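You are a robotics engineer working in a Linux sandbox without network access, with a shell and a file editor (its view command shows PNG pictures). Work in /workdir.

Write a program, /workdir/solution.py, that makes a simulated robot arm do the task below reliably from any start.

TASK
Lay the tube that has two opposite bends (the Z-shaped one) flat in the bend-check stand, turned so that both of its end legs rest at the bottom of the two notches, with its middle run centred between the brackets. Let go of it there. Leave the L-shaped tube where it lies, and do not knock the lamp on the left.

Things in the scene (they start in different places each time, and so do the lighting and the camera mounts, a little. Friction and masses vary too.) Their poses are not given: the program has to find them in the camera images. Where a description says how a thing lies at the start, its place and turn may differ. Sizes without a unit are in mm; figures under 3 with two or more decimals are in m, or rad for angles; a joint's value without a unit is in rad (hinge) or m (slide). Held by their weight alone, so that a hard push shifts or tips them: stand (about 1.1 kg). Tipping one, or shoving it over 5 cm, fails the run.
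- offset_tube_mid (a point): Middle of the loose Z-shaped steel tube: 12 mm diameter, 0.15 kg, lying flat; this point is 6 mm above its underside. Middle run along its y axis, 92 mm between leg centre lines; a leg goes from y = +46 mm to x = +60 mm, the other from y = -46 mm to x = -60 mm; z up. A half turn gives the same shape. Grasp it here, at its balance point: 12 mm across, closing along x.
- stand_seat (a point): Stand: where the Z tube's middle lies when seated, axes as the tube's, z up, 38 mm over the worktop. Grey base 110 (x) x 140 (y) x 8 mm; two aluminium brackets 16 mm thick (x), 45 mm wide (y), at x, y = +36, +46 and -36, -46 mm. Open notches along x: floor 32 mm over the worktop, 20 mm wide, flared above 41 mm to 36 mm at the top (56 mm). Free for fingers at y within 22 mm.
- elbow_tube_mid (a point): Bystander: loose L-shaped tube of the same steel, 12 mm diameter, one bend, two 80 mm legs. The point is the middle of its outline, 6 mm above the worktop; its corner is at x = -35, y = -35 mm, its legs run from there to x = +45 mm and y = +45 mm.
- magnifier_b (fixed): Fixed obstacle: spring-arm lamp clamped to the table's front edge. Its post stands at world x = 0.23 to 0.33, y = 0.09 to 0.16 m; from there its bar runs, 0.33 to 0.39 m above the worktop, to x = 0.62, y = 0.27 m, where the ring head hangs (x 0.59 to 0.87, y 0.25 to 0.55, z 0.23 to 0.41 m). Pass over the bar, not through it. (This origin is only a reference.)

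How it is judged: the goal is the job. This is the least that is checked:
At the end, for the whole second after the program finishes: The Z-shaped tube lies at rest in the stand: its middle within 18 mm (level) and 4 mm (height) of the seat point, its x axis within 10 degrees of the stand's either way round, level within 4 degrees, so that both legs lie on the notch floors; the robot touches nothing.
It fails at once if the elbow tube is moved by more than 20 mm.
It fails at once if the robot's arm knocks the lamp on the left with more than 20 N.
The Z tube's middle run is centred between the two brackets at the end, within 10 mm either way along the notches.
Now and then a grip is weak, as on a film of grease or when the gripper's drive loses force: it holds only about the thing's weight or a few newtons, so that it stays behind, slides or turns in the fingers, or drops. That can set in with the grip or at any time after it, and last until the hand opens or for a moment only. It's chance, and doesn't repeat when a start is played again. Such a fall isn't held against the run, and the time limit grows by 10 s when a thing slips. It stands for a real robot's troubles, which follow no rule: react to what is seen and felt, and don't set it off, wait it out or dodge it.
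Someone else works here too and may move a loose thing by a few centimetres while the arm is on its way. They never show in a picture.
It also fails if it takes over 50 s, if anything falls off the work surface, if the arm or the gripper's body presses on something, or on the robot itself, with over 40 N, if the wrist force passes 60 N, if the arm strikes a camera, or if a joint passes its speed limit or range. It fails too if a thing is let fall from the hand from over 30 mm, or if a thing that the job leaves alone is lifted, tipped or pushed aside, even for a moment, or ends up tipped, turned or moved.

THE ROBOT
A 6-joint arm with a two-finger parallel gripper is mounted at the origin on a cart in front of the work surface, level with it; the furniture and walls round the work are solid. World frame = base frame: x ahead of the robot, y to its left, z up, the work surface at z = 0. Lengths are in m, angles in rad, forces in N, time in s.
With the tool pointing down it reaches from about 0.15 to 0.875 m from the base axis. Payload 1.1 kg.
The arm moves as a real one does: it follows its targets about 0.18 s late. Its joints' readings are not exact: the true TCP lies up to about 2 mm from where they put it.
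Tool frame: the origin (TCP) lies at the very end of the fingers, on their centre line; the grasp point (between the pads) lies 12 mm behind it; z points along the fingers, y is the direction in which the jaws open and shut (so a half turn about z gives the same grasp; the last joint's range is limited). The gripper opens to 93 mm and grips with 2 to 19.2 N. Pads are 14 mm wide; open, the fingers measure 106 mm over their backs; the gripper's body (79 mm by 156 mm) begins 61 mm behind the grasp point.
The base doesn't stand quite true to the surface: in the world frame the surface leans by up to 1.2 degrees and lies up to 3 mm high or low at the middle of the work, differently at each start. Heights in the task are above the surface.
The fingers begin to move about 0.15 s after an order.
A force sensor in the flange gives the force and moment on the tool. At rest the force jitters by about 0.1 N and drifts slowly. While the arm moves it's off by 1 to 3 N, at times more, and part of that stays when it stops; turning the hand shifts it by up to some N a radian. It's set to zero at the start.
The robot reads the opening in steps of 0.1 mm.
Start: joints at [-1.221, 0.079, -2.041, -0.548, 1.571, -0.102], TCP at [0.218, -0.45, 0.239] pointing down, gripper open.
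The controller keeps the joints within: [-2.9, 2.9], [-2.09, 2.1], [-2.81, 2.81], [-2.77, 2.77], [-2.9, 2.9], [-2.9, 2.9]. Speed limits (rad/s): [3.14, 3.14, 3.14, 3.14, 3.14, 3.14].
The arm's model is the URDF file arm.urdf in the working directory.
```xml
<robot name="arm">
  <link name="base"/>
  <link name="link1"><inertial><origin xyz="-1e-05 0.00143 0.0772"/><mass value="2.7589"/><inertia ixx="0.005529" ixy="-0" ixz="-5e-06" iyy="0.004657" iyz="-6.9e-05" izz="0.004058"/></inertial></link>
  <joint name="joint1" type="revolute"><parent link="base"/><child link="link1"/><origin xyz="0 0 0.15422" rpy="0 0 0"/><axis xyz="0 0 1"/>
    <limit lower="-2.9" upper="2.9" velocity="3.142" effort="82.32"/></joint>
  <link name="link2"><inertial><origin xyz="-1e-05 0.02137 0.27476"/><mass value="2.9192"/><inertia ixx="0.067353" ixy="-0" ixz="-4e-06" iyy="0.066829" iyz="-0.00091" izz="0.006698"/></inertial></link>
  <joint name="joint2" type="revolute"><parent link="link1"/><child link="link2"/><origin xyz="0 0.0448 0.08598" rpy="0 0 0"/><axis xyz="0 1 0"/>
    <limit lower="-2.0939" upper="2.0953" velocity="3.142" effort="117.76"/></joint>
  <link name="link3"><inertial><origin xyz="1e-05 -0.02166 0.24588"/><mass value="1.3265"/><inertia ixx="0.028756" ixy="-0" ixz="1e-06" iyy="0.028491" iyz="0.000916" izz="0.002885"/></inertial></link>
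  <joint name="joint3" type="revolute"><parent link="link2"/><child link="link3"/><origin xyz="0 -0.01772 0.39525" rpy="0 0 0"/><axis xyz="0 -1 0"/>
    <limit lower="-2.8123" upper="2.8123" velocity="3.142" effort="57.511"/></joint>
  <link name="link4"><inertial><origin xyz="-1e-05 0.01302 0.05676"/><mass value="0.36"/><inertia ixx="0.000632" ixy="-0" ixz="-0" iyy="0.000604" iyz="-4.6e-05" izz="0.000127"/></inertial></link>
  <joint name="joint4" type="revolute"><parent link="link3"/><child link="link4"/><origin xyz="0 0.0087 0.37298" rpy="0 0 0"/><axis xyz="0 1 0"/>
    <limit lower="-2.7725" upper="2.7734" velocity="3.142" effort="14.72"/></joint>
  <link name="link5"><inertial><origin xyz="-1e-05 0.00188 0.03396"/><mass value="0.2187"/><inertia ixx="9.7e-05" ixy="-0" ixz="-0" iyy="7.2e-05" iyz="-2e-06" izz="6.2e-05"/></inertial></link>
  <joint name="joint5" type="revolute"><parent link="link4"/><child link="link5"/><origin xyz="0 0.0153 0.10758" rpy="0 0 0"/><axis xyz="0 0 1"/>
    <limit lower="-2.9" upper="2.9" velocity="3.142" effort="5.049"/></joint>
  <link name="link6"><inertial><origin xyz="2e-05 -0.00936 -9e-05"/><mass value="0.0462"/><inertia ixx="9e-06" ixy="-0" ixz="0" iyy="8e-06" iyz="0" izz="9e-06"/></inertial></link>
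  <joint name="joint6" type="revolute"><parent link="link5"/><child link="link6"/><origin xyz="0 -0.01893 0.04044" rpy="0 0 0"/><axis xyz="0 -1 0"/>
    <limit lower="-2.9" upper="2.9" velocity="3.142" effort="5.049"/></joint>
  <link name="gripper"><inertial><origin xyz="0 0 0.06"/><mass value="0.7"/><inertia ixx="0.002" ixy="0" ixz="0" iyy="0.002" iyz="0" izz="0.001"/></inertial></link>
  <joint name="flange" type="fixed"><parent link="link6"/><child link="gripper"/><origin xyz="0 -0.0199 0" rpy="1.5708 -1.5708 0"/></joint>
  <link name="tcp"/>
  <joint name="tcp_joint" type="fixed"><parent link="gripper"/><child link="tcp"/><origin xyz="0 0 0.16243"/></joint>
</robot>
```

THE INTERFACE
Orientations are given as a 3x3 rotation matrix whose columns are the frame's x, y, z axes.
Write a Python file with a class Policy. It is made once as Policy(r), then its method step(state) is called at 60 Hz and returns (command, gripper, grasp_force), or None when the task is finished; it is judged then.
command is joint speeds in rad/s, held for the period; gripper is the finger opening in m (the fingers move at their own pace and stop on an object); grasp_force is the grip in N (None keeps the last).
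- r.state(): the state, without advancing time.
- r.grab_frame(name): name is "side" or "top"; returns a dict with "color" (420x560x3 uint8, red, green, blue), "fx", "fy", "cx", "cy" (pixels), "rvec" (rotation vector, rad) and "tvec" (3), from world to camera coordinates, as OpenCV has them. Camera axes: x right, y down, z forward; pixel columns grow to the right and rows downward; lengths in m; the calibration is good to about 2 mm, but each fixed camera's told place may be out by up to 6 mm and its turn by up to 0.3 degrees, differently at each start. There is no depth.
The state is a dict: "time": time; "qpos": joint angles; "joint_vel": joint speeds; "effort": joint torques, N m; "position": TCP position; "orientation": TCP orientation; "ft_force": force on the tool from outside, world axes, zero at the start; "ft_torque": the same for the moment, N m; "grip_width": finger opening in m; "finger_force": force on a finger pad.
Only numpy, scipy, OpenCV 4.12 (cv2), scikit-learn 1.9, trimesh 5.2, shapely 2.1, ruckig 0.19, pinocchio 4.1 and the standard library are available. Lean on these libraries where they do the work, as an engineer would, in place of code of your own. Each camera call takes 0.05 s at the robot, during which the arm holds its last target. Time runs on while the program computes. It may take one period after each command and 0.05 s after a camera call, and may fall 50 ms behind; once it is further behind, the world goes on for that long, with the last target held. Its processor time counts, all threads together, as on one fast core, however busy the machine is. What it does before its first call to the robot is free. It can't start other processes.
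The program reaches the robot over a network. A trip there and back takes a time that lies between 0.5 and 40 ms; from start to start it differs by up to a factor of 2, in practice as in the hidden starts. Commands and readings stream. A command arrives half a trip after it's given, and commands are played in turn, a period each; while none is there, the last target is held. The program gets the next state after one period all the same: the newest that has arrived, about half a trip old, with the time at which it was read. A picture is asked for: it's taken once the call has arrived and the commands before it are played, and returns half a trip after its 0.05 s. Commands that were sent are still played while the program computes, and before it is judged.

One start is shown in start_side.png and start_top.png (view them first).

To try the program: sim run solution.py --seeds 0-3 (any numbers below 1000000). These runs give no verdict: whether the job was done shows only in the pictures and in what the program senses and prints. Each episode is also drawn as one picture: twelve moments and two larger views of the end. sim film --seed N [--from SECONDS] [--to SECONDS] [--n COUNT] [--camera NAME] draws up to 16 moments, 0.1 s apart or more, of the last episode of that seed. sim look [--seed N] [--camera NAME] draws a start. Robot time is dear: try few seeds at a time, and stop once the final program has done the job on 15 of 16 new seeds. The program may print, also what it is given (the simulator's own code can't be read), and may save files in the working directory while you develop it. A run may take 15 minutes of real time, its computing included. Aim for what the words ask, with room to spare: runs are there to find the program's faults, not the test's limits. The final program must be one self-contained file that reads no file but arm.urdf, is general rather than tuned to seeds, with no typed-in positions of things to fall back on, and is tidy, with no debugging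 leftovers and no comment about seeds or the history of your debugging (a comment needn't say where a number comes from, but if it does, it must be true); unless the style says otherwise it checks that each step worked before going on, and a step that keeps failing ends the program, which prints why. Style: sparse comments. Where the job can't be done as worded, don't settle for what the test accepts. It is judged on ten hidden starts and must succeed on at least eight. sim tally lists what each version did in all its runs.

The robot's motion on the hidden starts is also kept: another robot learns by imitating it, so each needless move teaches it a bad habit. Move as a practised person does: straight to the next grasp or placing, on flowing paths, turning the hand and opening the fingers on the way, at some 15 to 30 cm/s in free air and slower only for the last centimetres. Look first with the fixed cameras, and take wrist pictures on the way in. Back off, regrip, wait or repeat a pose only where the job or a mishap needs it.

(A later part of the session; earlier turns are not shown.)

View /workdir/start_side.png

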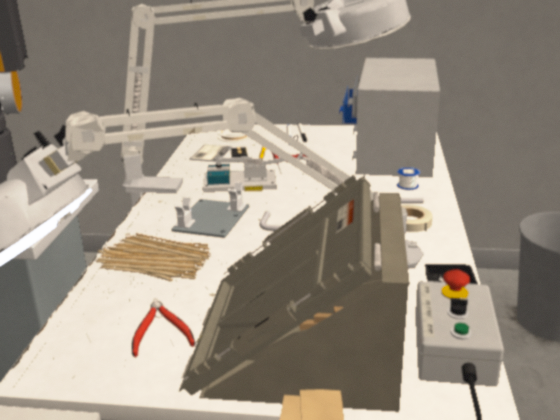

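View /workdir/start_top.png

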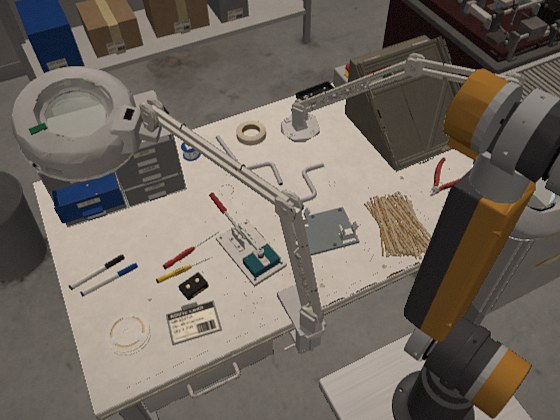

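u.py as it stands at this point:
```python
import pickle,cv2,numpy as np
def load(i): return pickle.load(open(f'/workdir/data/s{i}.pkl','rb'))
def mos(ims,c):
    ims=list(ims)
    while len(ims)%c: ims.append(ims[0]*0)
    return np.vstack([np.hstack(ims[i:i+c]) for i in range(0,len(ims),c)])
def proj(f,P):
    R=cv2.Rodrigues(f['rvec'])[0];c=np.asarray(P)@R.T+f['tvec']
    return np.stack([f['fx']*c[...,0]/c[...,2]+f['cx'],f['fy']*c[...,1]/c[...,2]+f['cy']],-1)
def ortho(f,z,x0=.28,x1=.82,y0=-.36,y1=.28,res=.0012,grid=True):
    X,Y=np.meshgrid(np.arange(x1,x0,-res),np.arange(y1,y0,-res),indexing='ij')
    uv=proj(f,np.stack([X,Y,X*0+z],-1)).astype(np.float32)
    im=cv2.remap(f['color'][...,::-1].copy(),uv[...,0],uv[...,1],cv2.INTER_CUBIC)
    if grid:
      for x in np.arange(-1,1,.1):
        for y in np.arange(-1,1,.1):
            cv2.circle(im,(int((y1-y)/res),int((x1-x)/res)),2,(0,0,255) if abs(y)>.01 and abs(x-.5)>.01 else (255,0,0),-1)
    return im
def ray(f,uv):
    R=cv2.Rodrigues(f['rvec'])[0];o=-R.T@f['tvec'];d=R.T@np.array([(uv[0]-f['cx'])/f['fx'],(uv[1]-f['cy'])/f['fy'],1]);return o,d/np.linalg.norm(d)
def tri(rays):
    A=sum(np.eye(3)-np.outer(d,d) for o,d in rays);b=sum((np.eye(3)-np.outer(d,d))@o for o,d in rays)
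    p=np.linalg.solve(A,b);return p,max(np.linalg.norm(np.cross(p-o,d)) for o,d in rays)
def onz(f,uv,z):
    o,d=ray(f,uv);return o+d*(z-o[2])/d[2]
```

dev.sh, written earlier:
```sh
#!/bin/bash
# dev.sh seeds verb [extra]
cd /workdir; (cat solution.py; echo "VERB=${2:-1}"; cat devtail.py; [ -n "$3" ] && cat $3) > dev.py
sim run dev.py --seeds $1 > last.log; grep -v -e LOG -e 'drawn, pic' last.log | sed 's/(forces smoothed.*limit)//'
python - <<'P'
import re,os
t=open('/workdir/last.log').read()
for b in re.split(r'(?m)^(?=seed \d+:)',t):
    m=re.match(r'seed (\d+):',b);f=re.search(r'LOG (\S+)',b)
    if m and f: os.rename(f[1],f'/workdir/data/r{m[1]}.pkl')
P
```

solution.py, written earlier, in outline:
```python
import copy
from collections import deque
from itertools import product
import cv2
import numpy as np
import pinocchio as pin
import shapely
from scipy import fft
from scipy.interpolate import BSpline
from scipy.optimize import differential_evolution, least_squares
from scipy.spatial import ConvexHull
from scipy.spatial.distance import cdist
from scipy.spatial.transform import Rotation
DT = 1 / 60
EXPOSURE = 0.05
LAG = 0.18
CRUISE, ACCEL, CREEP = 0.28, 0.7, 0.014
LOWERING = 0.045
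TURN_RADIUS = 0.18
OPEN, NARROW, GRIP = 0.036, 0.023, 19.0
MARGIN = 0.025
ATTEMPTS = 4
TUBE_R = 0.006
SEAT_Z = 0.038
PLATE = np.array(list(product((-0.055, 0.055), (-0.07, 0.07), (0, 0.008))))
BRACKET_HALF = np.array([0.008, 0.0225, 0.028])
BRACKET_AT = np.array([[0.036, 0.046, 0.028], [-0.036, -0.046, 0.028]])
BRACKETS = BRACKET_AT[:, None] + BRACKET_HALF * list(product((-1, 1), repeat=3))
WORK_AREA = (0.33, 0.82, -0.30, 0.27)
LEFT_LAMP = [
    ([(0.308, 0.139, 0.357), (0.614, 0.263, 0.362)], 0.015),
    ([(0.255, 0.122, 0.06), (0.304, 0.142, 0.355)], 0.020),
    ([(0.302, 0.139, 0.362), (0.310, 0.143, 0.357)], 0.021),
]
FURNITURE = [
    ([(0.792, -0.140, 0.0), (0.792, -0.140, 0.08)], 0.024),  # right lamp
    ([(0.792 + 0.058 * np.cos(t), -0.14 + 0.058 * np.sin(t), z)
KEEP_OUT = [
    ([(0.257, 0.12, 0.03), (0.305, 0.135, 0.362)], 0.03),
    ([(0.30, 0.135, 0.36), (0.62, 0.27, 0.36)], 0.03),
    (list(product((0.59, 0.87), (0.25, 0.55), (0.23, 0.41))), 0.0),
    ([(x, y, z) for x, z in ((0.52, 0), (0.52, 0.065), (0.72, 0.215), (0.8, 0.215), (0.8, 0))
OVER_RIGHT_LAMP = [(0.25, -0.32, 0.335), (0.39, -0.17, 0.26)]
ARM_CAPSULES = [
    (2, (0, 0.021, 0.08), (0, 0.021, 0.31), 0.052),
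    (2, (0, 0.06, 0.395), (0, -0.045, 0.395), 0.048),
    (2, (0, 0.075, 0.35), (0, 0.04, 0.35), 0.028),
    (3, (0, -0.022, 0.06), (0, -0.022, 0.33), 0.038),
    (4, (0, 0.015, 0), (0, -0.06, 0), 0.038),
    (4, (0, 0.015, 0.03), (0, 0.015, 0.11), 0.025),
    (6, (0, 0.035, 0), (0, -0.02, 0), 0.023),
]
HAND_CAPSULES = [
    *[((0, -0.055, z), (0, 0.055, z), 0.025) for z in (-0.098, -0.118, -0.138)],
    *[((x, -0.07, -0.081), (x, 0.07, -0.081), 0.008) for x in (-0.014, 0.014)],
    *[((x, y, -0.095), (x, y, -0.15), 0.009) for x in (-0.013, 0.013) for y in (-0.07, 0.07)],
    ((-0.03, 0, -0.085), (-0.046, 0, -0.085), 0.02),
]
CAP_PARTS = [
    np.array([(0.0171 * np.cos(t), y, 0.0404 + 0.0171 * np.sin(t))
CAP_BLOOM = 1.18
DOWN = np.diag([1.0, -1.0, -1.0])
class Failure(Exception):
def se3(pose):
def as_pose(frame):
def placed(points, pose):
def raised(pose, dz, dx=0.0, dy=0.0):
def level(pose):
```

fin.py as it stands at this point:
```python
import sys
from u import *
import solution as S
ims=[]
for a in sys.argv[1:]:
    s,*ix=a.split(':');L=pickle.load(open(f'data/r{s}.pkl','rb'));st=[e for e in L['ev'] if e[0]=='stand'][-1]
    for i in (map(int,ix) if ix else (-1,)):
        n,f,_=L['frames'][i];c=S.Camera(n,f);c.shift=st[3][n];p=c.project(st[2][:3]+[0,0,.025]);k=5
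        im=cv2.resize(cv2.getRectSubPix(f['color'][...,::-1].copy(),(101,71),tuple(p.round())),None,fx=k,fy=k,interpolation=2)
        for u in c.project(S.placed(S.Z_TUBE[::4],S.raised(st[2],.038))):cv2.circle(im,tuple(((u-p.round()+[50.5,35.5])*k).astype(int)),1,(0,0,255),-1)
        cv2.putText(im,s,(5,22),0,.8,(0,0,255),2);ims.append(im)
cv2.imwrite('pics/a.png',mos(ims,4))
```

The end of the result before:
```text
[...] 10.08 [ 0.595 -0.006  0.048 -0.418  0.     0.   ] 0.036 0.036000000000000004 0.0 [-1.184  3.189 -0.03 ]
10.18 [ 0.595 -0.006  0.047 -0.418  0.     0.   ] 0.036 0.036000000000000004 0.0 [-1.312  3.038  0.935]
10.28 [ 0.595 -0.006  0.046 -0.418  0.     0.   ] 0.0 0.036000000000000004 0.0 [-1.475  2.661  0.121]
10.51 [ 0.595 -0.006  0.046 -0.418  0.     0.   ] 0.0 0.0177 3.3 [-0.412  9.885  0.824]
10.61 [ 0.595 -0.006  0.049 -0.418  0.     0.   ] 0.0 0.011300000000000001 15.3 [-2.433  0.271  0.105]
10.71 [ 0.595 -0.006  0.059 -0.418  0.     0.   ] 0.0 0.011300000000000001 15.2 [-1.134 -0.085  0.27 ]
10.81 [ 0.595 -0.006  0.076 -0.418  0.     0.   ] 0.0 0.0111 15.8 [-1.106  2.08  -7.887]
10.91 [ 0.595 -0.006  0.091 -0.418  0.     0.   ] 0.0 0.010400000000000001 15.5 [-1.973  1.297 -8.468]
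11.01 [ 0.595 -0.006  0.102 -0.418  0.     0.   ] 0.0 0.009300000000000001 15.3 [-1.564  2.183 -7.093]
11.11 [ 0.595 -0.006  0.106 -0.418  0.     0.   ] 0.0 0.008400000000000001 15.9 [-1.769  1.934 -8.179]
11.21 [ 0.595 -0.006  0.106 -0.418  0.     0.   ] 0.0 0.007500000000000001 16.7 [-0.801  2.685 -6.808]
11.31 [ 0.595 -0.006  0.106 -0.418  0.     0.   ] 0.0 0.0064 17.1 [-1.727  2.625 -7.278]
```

```bash
cd /workdir && sed -i 's/^SHARES=.*/SHARES=[0.75]/' inj8.py; ./dev.sh 33 0 inj8.py; sim film --seed 33 --from 14 --to 22 --n 16
```

```text
seed 33: ran (18.56 s, 2.03 s of it while the program computed)
  peaks : {'wrist_N': 13.92, 'joint_speed': 0.39}; upsets: ['offset_tube was moved 18 mm at 3.4 s']
  printed:
    4.2 s: the tube has been moved
    final [-0.1773 -0.2394  0.0059 -1.0326 -0.0001  0.0003] False
    inject at 0.75
    9.7 s: the tube slipped from the fingers
    final [-0.0393 -0.0611  0.0289  0.3924 -0.3965  0.4263] False
    12.7 s: the tube has been moved
    final [-0.0703 -0.0247  0.0421  0.52   -0.6114  0.2624] False
    15.4 s: the tube has been moved
    final [-0.0129 -0.0056  0.0701  1.5974  0.8024 -0.5418] False
    Stopped: the tube is not in the stand after 4 attempts.
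1 run
picture: /workdir/pics/part_4_33.png
```

```bash
cd /workdir && OMP_NUM_THREADS=1 python - <<'P'
import pickle,numpy as np
from u import *
import solution as S
L=pickle.load(open('data/r33.pkl','rb'))
st=[e for e in L['ev'] if e[0]=='stand'][-1]
ims=[]
for e in L['ev']:
    if e[0]=='tube' and e[1]>9:
        print(e[1],e[2].round(3))
        for i in (e[1]-2,e[1]-1):
            n,f,s=L['frames'][i];c=S.Camera(n,f);c.shift=e[3][n];p=c.project(st[2][:3]+[0,0,.025]);k=4
            im=cv2.resize(cv2.getRectSubPix(f['color'][...,::-1].copy(),(141,111),tuple(p.round())),None,fx=k,fy=k,interpolation=2)
            for u in c.project(S.placed(S.Z_TUBE[::3],e[2])):cv2.circle(im,tuple(((u-p.round()+[70.5,55.5])*k).astype(int)),1,(0,0,255),-1)
            cv2.putText(im,'%d %.1f'%(i,s['time']),(5,22),0,.8,(0,0,255),2);ims.append(im)
cv2.imwrite('pics/a.png',mos(ims,2))
P
```

View /workdir/pics/a.png

```text
15 [ 0.543  0.006  0.027  3.376 -0.397  0.426]
20 [ 0.568 -0.035  0.04   3.504 -0.611  0.262]
25 [ 0.509 -0.045  0.068  4.582  0.802 -0.542]
```

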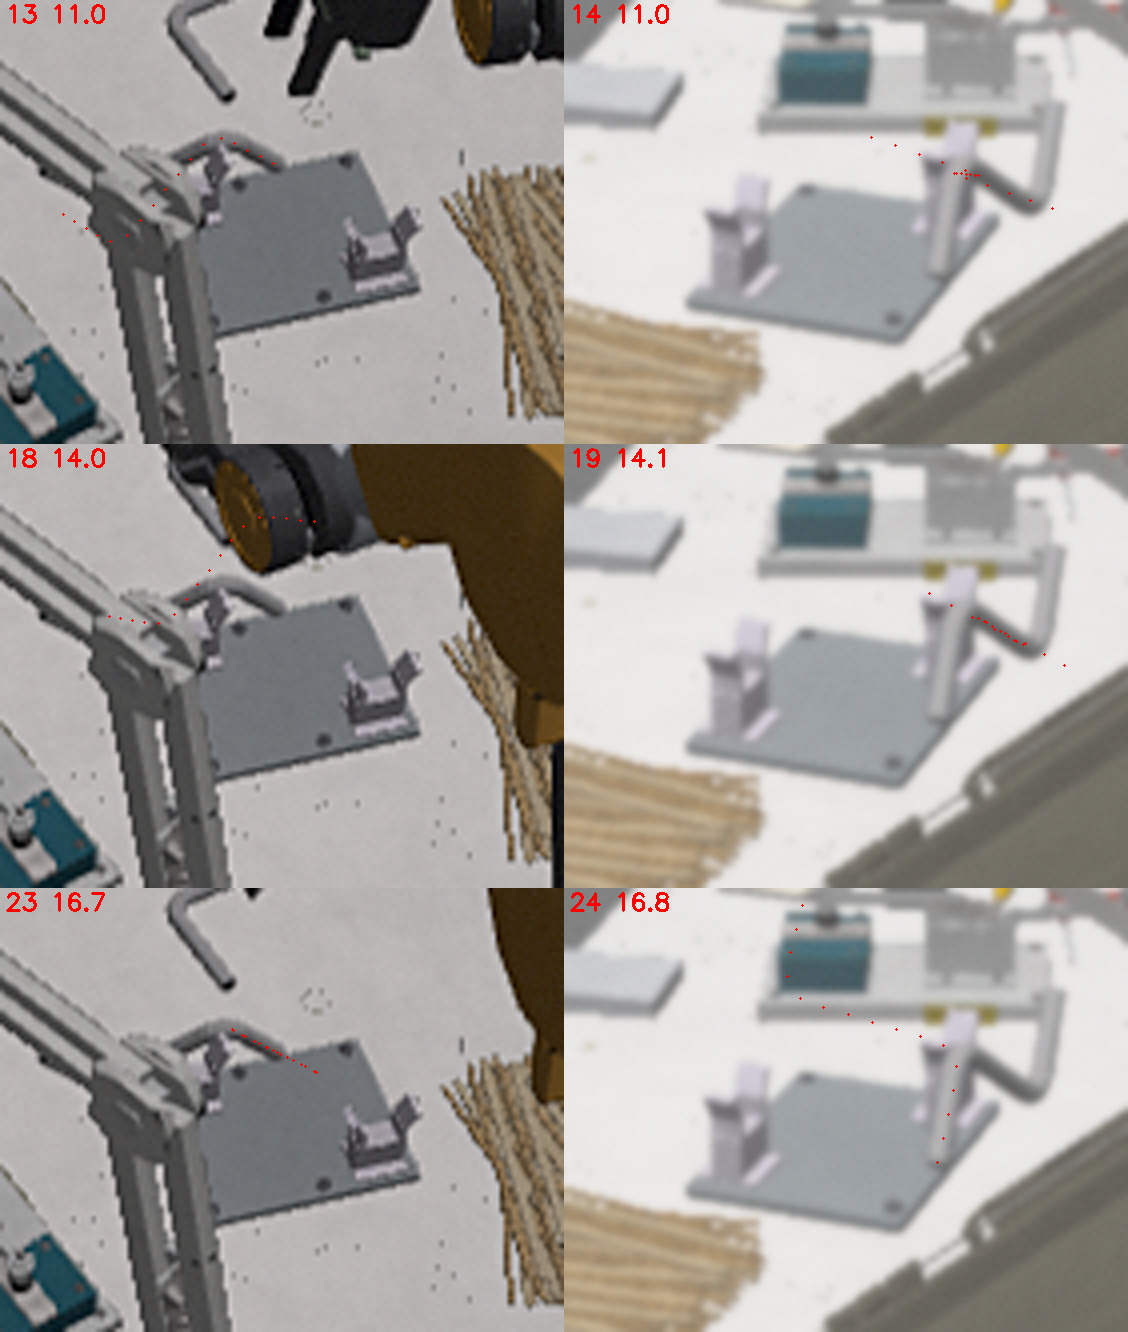

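```bash
cd /workdir && cat fcheck.py | head -50
```

```text
import sys
from u import *
import solution as S
np.set_printoptions(precision=4,suppress=True,linewidth=150)
class R:
    def grab_frame(s,n): s.f=s.q.pop(0);assert s.f[0]==n;return s.f[1]
    def state(s): return s.f[2]
r=R();P=S.Policy(r);fo=S.fit_outline;log=[]
def f(*a,**k):
    x=fo(*a,**k);log.append(x[1]);return x
S.fit_outline=f
for s in sys.argv[1:]:
    L=pickle.load(open(f'data/r{s}.pkl','rb'));F=L['frames'];E=L['ev'];P.cameras={};P.state=F[0][2];r.q=F[:2];P.survey()
    for n in P.cameras:P.cameras[n].shift=E[-1][3][n];P.cameras[n].weight=99
    P.remember(P.tube_views,[e for e in E if e[0]=='tube'][1][2])
    h=[i for i,e in enumerate(E) if e[0]=='held'][-1];r.q=F[E[h][1]-2:]
    if r.q[0][0]=='top':P.remember(P.look_both(),[e for e in E[:h] if e[0]=='tube'][-1][2])
    P.stand=[e for e in E if e[0]=='stand'][-1][2];r.q=F[-2:];V=P.look_both();ok=P.seen_in_stand(V)
    print(s,ok,log[-1],'%.2f'%S.Support(P.changes(V))([P.tube])[0],S.as_pose(S.se3(P.stand).inverse()*S.se3(P.tube)))
```

```bash
cd /workdir && cat > t33.py <<'P'
import sys,time
from u import *
import solution as S
from scipy.optimize import differential_evolution
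np.set_printoptions(precision=3,suppress=True,linewidth=150)
class R:
    def grab_frame(s,n): s.f=s.q.pop(0);assert s.f[0]==n;return s.f[1]
    def state(s): return s.f[2]
r=R();P=S.Policy(r)
for s,i in (('33',13),('33',23),('23',11),('23',20),('23',27)):
    L=pickle.load(open(f'data/r{s}.pkl','rb'));F=L['frames'];E=L['ev'];P.cameras={};P.state=F[0][2];r.q=F[:2];P.survey()
    for n in P.cameras:P.cameras[n].shift=E[-1][3][n];P.cameras[n].weight=99
    P.remember(P.tube_views,[e for e in E if e[0]=='tube'][1][2])
    h=[i for i,e in enumerate(E) if e[0]=='held'][0];r.q=F[E[h][1]-2:]
    P.remember(P.look_both(),[e for e in E[:h] if e[0]=='tube'][-1][2])
    P.stand=[e for e in E if e[0]=='stand'][-1][2];r.q=F[i:];V=P.changes(P.look_both());sup=S.Support(V)
    got=[e for e in E if e[0]=='tube' and e[1]==i+2][0][2];print(s,i,'got',got,sup([got]))
    mid=np.r_[got[:2],P.stand[2]+.036,got[3],0,0]
    for span in ((.07,.07,.032,1,.9,.8),(.07,.07,.032,np.pi/2,1.3,1.3),(.07,.07,.032,np.pi/2,1.57,3.14)):
        t=time.time();x=sup.search(mid,np.array(span),P.stand[2]);print('  ',x,sup([x]),round(time.time()-t,2))
P
OMP_NUM_THREADS=1 python t33.py
```

```text
33 13 got [ 0.543  0.006  0.027  3.376 -0.397  0.426] [0.766]
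   [ 0.551  0.001  0.028  3.394 -0.146  0.408] [0.69] 0.4
   [ 0.538 -0.019  0.061  4.821  0.315 -0.872] [0.765] 0.45
   [ 0.538 -0.019  0.062  4.796  0.333 -0.868] [0.762] 0.64
33 23 got [ 0.509 -0.045  0.068  4.582  0.802 -0.542] [0.329]
   [ 0.535 -0.002  0.066  4.323  0.044 -0.798] [0.565] 0.39
   [0.561 0.001 0.024 4.244 0.851 1.3  ] [1.028] 0.41
   [ 0.536 -0.005  0.066  4.241 -0.413  2.306] [0.88] 0.51
23 11 got [ 0.595 -0.006  0.057  1.7    0.487  0.915] [0.714]
   [ 0.591 -0.009  0.059  1.697  0.374  0.797] [0.773] 0.44
   [ 0.591 -0.009  0.06   1.749  0.412  0.867] [0.782] 0.53
   [ 0.591 -0.009  0.06   1.748  0.411  0.869] [0.781] 0.55
23 20 got [ 0.541 -0.054  0.038  1.395  0.396 -0.144] [0.966]
   [ 0.578 -0.01   0.037  0.649 -0.068 -0.513] [1.067] 0.31
   [ 0.577 -0.01   0.036  0.701 -0.092 -0.542] [1.068] 0.4
   [ 0.515 -0.072  0.039  1.644 -0.538 -1.388] [1.208] 0.51
23 27 got [ 0.538 -0.055  0.038  1.277  0.355 -0.241] [1.094]
   [ 0.583 -0.03   0.04   0.337  0.273 -0.122] [1.199] 0.3
   [ 0.575 -0.014  0.036  0.775 -0.109 -0.576] [1.207] 0.34
   [ 0.57  -0.07   0.057  2.846  0.732  0.284] [1.228] 0.56
```

```bash
cd /workdir && cat > inj9.py <<'P'
_P3=Policy
class Policy(_P3):
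    once=False
    def grasp_goal(s):
        if not s.once: s.grip=(s.grip[0],0.55,0.0)
        return super().grasp_goal()
    def place(s):
        global STEEPEST
        STEEPEST=0.7 if s.once else 0.05
        if not s.once: s.pickup=(level(s.pickup[0]),s.pickup[1])
        s.once=True
        yield from super().place()
P
./dev.sh 29 0 inj9.py; sim film --seed 29 --from 4 --to 10 --n 12
```

```text
seed 29: ran (16.78 s, 0.44 s of it while the program computed)
  peaks : {'wrist_N': 17.05, 'joint_speed': 0.27}
  printed:
    8.1 s: the tube sat too askew in the fingers and has been put back
    final [ 0.1044 -0.0953  0.0141  0.3096 -0.0003  0.0003] False
    above 0.0011 [0. 0.]
    final [ 0.0031 -0.0015  0.0393 -0.0105 -0.0641  0.0032] True
    15.3 s: the tube lies in the stand
1 run
picture: /workdir/pics/part_5_29.png
```

View /workdir/pics/part_5_29.png

```bash
cd /workdir && OMP_NUM_THREADS=1 python - <<'P'
import pickle,numpy as np
np.set_printoptions(precision=3,suppress=True,linewidth=200)
L=pickle.load(open('data/r29.pkl','rb'))
for st,h,w in L['steps'][::8]:
    if 6<st['time']<12: print(round(st['time'],2),h,w,round(st['grip_width'],4),np.array(st['ft_force']))
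for e in L['ev']:
    if e[0] in('tube','stand'):print(e[0],e[1],e[2])
P
```

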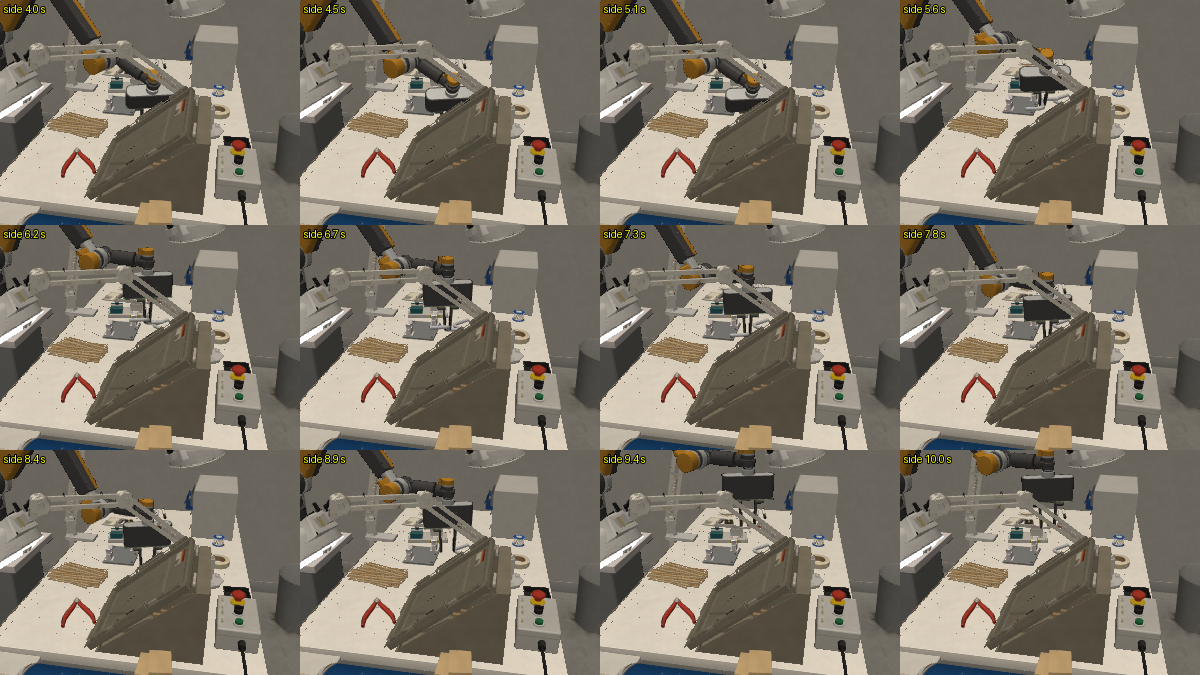

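```text
6.08 [ 0.604 -0.109  0.086 -1.271  0.     0.   ] 0.0 0.0108 [ 0.463  0.639 -0.859]
6.21 [ 0.604 -0.109  0.08  -1.271  0.     0.   ] 0.0 0.0108 [ 0.749 -0.629 -1.86 ]
6.34 [ 0.604 -0.109  0.074 -1.271  0.     0.   ] 0.0 0.0108 [ 0.331 -0.135 -1.475]
6.47 [ 0.604 -0.109  0.068 -1.271  0.     0.   ] 0.0 0.0108 [ 0.164 -0.895 -2.175]
6.61 [ 0.604 -0.109  0.062 -1.271  0.     0.   ] 0.0 0.0108 [ 0.203 -0.203 -2.124]
6.74 [ 0.604 -0.109  0.056 -1.271  0.     0.   ] 0.0 0.0108 [ 0.95  -0.814 -1.236]
6.88 [ 0.604 -0.109  0.05  -1.271  0.     0.   ] 0.0 0.0108 [-0.032 -0.671 -1.87 ]
7.01 [ 0.604 -0.109  0.044 -1.271  0.     0.   ] 0.0 0.0108 [ 0.576 -0.319 -1.709]
7.14 [ 0.604 -0.109  0.038 -1.271  0.     0.   ] 0.0 0.0108 [ 0.48  -0.912 -1.498]
7.28 [ 0.604 -0.109  0.032 -1.271  0.     0.   ] 0.0 0.0108 [ 0.282 -0.386 -1.987]
7.41 [ 0.604 -0.109  0.026 -1.271  0.     0.   ] 0.0 0.0108 [ 0.671  0.1   -1.081]
7.54 [ 0.604 -0.109  0.02  -1.271  0.     0.   ] 0.0 0.0108 [ 0.409 -0.775  1.331]
7.67 [ 0.604 -0.109  0.014 -1.271  0.     0.   ] 0.0 0.0109 [ 0.251 -1.718  2.138]
7.81 [ 0.604 -0.109  0.011 -1.271  0.     0.   ] 0.0 0.0109 [ 0.192 -1.263  1.105]
7.94 [ 0.604 -0.109  0.011 -1.271  0.     0.   ] 0.036 0.0109 [-0.109 -0.911  0.699]
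8.07 [ 0.604 -0.109  0.011 -1.271  0.     0.   ] 0.036 0.0109 [-0.747 -0.847  1.747]
8.38 [ 0.604 -0.109  0.016 -1.271  0.     0.   ] 0.036 0.0359 [-0.138 -0.184  0.169]
8.52 [ 0.604 -0.109  0.032 -1.271  0.     0.   ] 0.036 0.036 [ 0.13  -0.291 -1.071]
8.65 [ 0.604 -0.109  0.061 -1.271  0.     0.   ] 0.036 0.036 [ 0.15  -0.23  -2.129]
8.78 [ 0.604 -0.109  0.098 -1.271  0.     0.   ] 0.036 0.036 [ 0.872 -0.952 -0.339]
8.92 [ 0.604 -0.109  0.131 -1.271  0.     0.   ] 0.036 0.036 [ 0.8   -0.067 -1.363]
9.05 [ 0.604 -0.109  0.154 -1.271  0.     0.   ] 0.036 0.036 [-0.401 -0.226  0.281]
9.18 [ 0.604 -0.109  0.167 -1.271  0.     0.   ] 0.036 0.036 [ 0.43  -0.055 -0.362]
9.32 [ 0.604 -0.109  0.171 -1.271  0.     0.   ] 0.036 0.036 [-0.07  -0.638  0.132]
9.45 [ 0.604 -0.109  0.171 -1.271  0.     0.   ] 0.036 0.036 [ 0.613 -0.979  0.466]
9.79 [ 0.604 -0.109  0.162 -1.271  0.     0.   ] 0.036 0.036 [ 0.566 -0.326 -0.722]
9.93 [ 0.602 -0.108  0.141 -1.271  0.     0.   ] 0.036 0.036 [ 0.932 -1.005  0.889]
10.06 [ 0.601 -0.108  0.108 -1.27   0.     0.   ] 0.036 0.036 [ 0.714 -0.105  1.624]
10.19 [ 0.601 -0.108  0.071 -1.27   0.     0.   ] 0.036 0.036 [1.267 0.714 0.667]
10.32 [ 0.601 -0.108  0.043 -1.27   0.     0.   ] 0.036 0.036 [ 1.247 -0.303  1.457]
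10.52 [ 0.601 -0.108  0.028 -1.27   0.     0.   ] 0.036 0.036 [ 0.58  -0.693 -1.338]
10.65 [ 0.601 -0.108  0.019 -1.27   0.     0.   ] 0.036 0.036 [-0.141 -0.136  0.023]
10.78 [ 0.601 -0.108  0.015 -1.27   0.     0.   ] 0.036 0.036 [ 0.241 -0.695  0.396]
10.92 [ 0.601 -0.108  0.013 -1.27   0.     0.   ] 0.036 0.036 [ 0.952 -0.85  -0.315]
11.05 [ 0.601 -0.108  0.011 -1.27   0.     0.   ] 0.036 0.036 [ 0.611 -0.817  0.525]
11.18 [ 0.601 -0.108  0.009 -1.27   0.     0.   ] 0.036 0.036 [ 1.105 -0.962  0.736]
11.32 [ 0.601 -0.108  0.007 -1.27   0.     0.   ] 0.036 0.036 [ 0.88  -0.997  0.402]
11.45 [ 0.601 -0.108  0.005 -1.27   0.     0.   ] 0.036 0.036 [ 1.15  -0.802  0.589]
11.58 [ 0.601 -0.108  0.003 -1.27   0.     0.   ] 0.036 0.036 [ 0.839 -1.047  0.553]
11.72 [ 0.601 -0.108  0.002 -1.27   0.     0.   ] 0.036 0.036 [ 0.703 -0.524  0.704]
11.85 [ 0.601 -0.108  0.004 -1.27   0.     0.   ] 0.0 0.0361 [-9.736  3.2   14.469]
tube 2 [ 0.603 -0.103  0.008  0.296  0.    -0.   ]
tube 4 [ 0.605 -0.11   0.009  0.299  0.    -0.   ]
tube 5 [ 0.605 -0.11   0.01   0.298  0.    -0.   ]
stand 7 [ 0.498 -0.012  0.001 -0.009 -0.    -0.   ]
tube 11 [ 0.601 -0.108  0.015  0.301 -0.     0.   ]
tube 12 [ 0.601 -0.108  0.01   0.3   -0.001  0.001]
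stand 17 [ 0.496 -0.014  0.003  0.003  0.    -0.   ]
```

```bash
cd /workdir && awk 'length>120' solution.py; sim run solution.py --seeds 100-103 | sed 's/(forces smoothed.*limit)//'
```

```text
seed 100: ran (9.86 s, 0.17 s of it while the program computed)
  peaks : {'wrist_N': 14.74, 'joint_speed': 0.37}
  printed:
    8.4 s: the tube lies in the stand
seed 101: ran (9.61 s, 0.35 s of it while the program computed)
  peaks : {'wrist_N': 20.23, 'joint_speed': 0.44}
  printed:
    8.1 s: the tube lies in the stand
seed 102: ran (10.82 s, 0.38 s of it while the program computed)
  peaks : {'wrist_N': 15.61, 'joint_speed': 0.23}; upsets: ['offset_tube was moved 26 mm at 2.9 s']
  printed:
    3.9 s: the tube has been moved
    9.4 s: the tube lies in the stand
seed 103: ran (12.62 s, 0.47 s of it while the program computed)
  peaks : {'wrist_N': 12.04, 'joint_speed': 0.42}; upsets: ['offset_tube was moved 18 mm at 2.4 s']
  printed:
    3.2 s: the tube has been moved
    11.2 s: the tube lies in the stand
seed 100 drawn, picture: /workdir/pics/film_87_100.png
seed 101 drawn, picture: /workdir/pics/film_87_101.png
seed 102 drawn, picture: /workdir/pics/film_87_102.png
seed 103 drawn, picture: /workdir/pics/film_87_103.png
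4 run
```

View /workdir/pics/film_87_103.png

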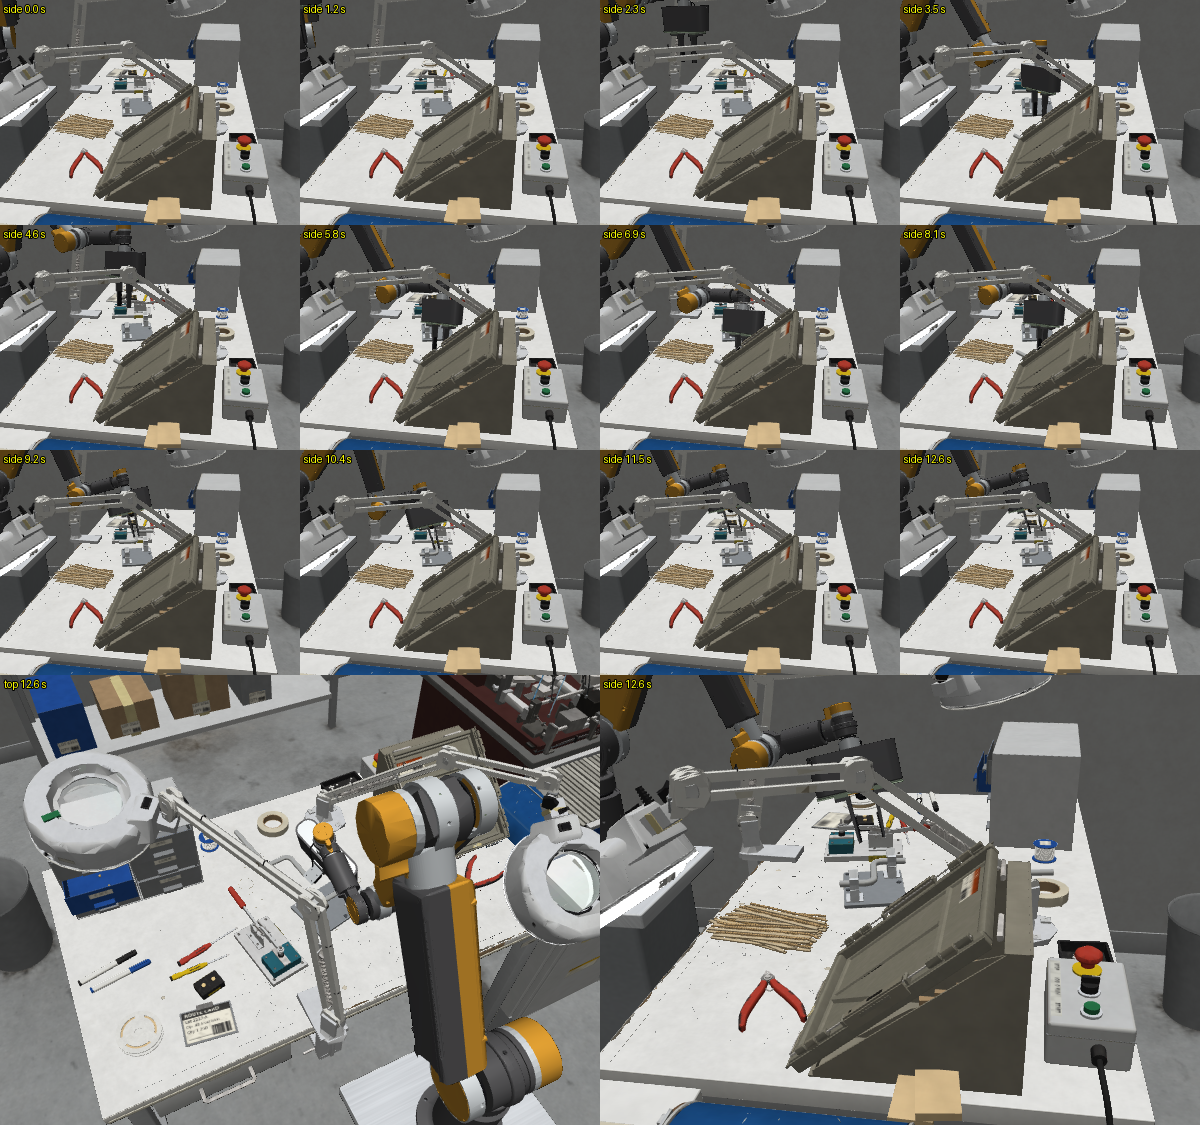

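```bash
cd /workdir && sim run solution.py --seeds 104-109 | sed 's/(forces smoothed.*limit)//' | grep -v drawn
cat > ends.py <<'P'
import sys,glob,cv2,numpy as np
from u import mos
ims=[]
for s in sys.argv[1:]:
    f=max(glob.glob(f'pics/film_*_{s}.png'),key=lambda p:int(p.split('_')[1]))
    im=cv2.resize(cv2.imread(f)[845:935,805:945],None,fx=3.4,fy=3.4,interpolation=2);cv2.putText(im,s,(5,22),0,.8,(0,0,255),2);ims.append(im)
cv2.imwrite('pics/a.png',mos(ims,4))
P
python ends.py $(seq 100 109)
```

View /workdir/pics/a.png

```text
seed 104: ran (10.23 s, 0.32 s of it while the program computed)
  peaks : {'wrist_N': 16.63, 'joint_speed': 0.38}
  printed:
    8.8 s: the tube lies in the stand
seed 105: ran (14.42 s, 0.47 s of it while the program computed)
  peaks : {'wrist_N': 12.64, 'joint_speed': 0.5}; upsets: ['offset_tube was moved 29 mm at 3.3 s']
  printed:
    4.0 s: the tube has been moved
    13.0 s: the tube lies in the stand
seed 106: ran (9.73 s, 0.23 s of it while the program computed)
  peaks : {'wrist_N': 18.9, 'joint_speed': 0.51}
  printed:
    8.3 s: the tube lies in the stand
seed 107: ran (9.57 s, 0.25 s of it while the program computed)
  peaks : {'wrist_N': 14.62, 'joint_speed': 0.35}
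  printed:
    8.1 s: the tube lies in the stand
seed 108: ran (10.96 s, 0.2 s of it while the program computed)
  peaks : {'wrist_N': 17.24, 'joint_speed': 0.48}; upsets: ['offset_tube was moved 27 mm at 3.1 s']
  printed:
    4.1 s: the tube has been moved
    9.5 s: the tube lies in the stand
seed 109: ran (9.72 s, 0.13 s of it while the program computed)
  peaks : {'wrist_N': 15.96, 'joint_speed': 0.42}
  printed:
    8.3 s: the tube lies in the stand
6 run
```

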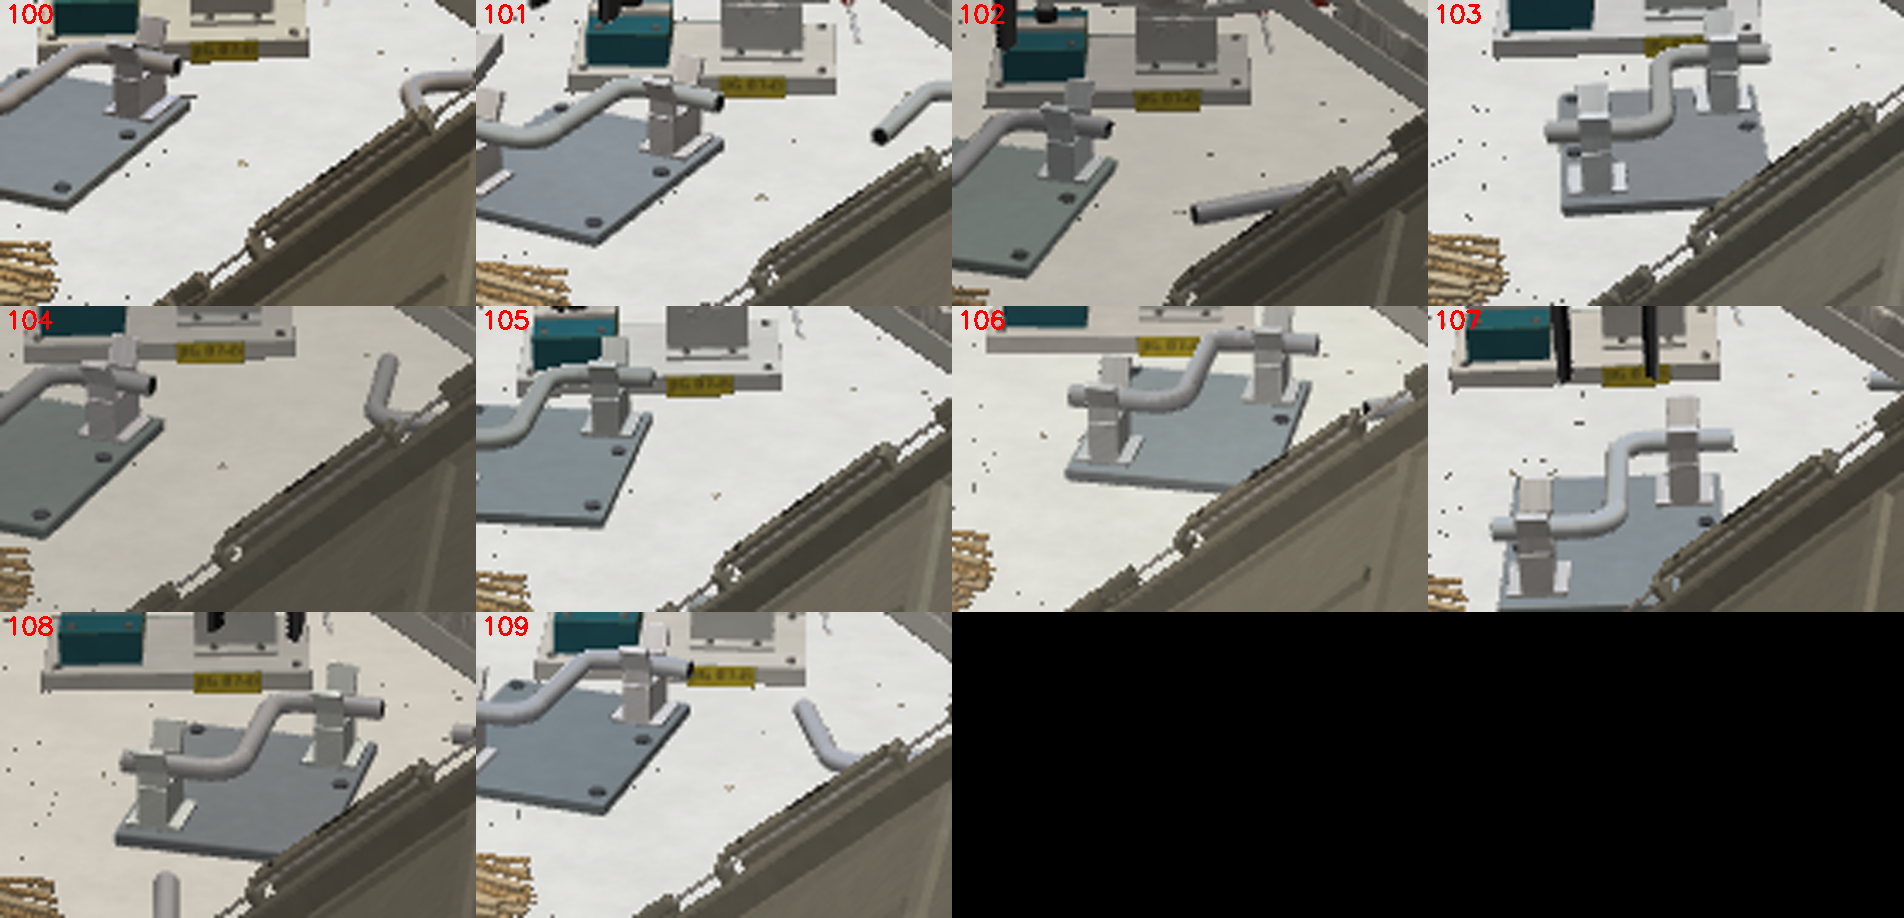

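```bash
cd /workdir && sim run solution.py --seeds 110-115 | sed 's/(forces smoothed.*limit)//' | grep -v drawn; sed -i 's/845:935,805:945/840:945,760:920/; s/fx=3.4,fy=3.4/fx=3,fy=3/' ends.py; python ends.py $(seq 100 115); sim tally | tail -3; cp pics/film_*_105.png pics/b.png
```

View /workdir/pics/a.png

View /workdir/pics/b.png

```text
seed 110: ran (9.59 s, 0.12 s of it while the program computed)
  peaks : {'wrist_N': 17.18, 'joint_speed': 0.41}
  printed:
    8.2 s: the tube lies in the stand
seed 111: ran (9.52 s, 0.11 s of it while the program computed)
  peaks : {'wrist_N': 16.01, 'joint_speed': 0.36}
  printed:
    8.1 s: the tube lies in the stand
seed 112: ran (8.94 s, 0.18 s of it while the program computed)
  peaks : {'wrist_N': 22.81, 'joint_speed': 0.43}
  printed:
    7.5 s: the tube lies in the stand
seed 113: ran (9.79 s, 0.07 s of it while the program computed)
  peaks : {'wrist_N': 16.75, 'joint_speed': 0.41}
  printed:
    8.4 s: the tube lies in the stand
seed 114: ran (8.94 s, 0.11 s of it while the program computed)
  peaks : {'wrist_N': 24.27, 'joint_speed': 0.4}
  printed:
    7.5 s: the tube lies in the stand
seed 115: ran (10.02 s, 0.11 s of it while the program computed)
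  peaks : {'wrist_N': 14.82, 'joint_speed': 0.41}
  printed:
    8.6 s: the tube lies in the stand
6 run
version 16, dev.py: 1 runs, on seeds 33; peak wrist force 14 N, highest fall 21 mm, largest shift of a thing to be left alone 0 mm
version 17, dev.py: 1 runs, on seeds 29; peak wrist force 17 N, highest fall 1 mm, largest shift of a thing to be left alone 0 mm
version 18, solution.py as it stands: 16 runs, on seeds 100-115; peak wrist force 24 N, highest fall 0 mm, largest shift of a thing to be left alone 0 mm
```

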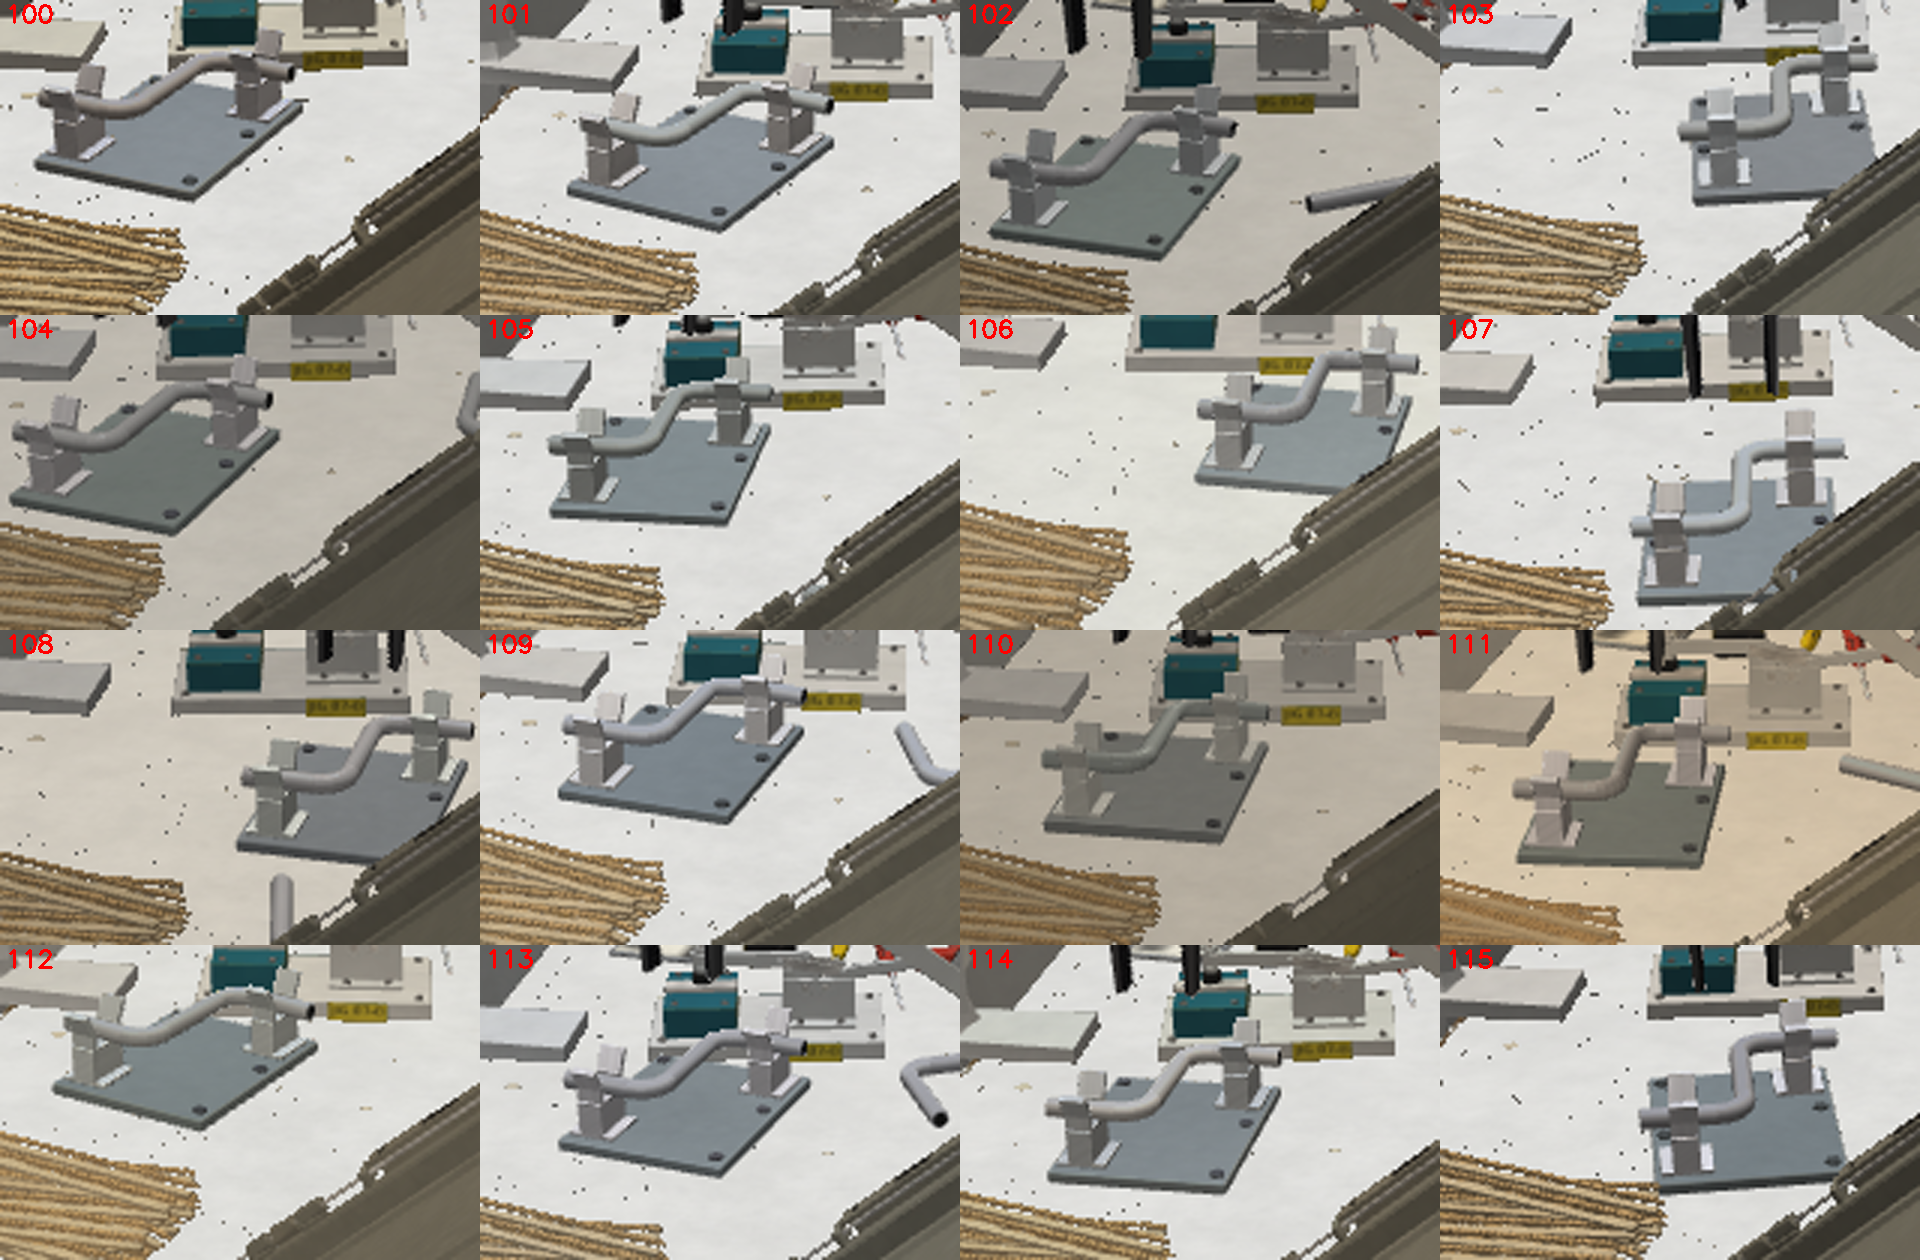

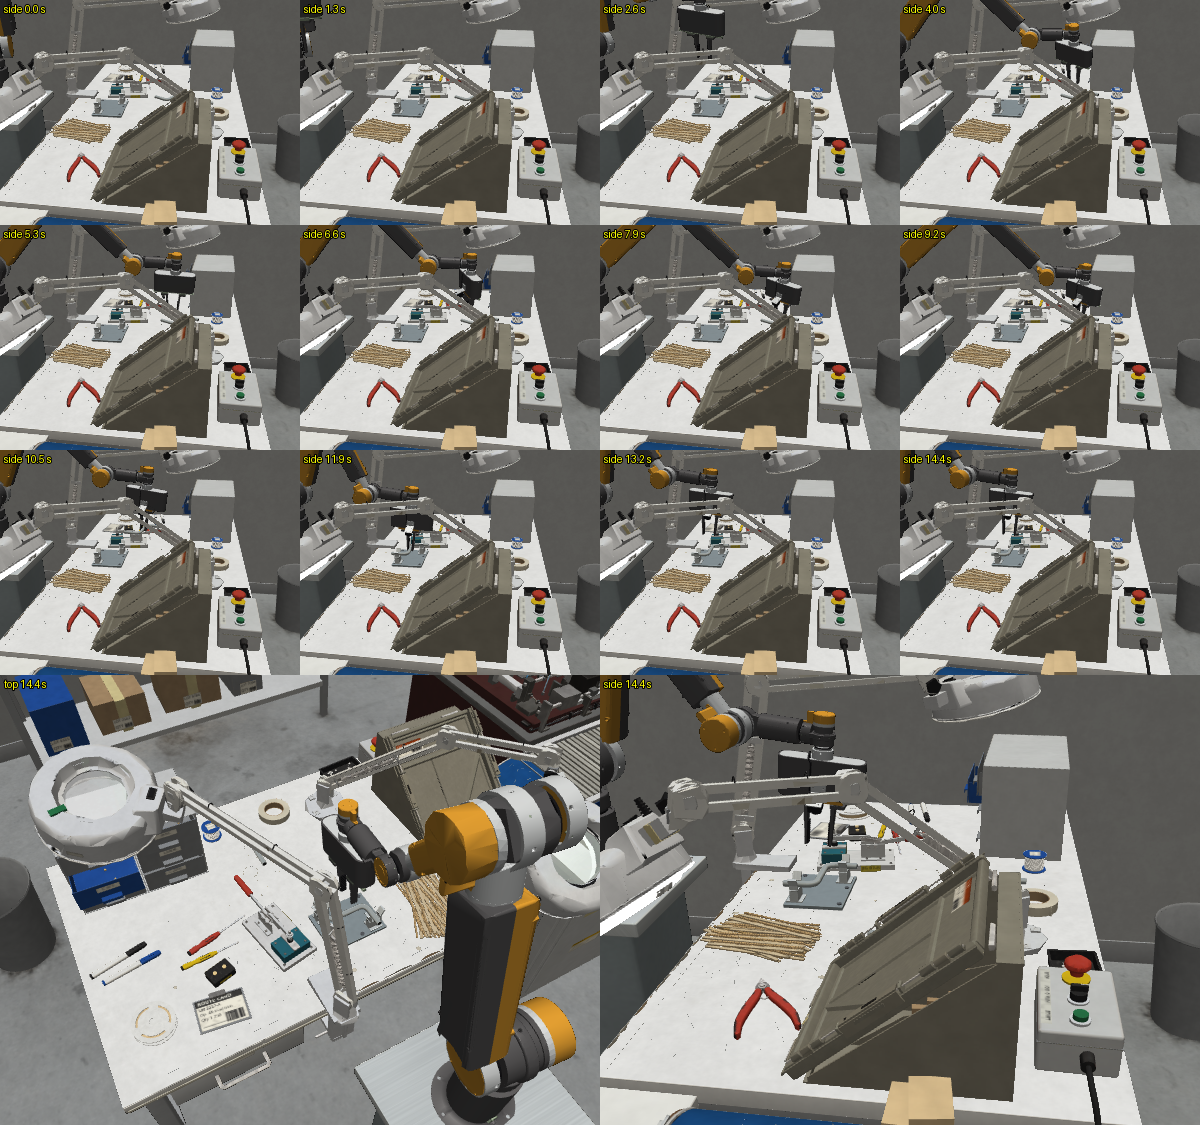

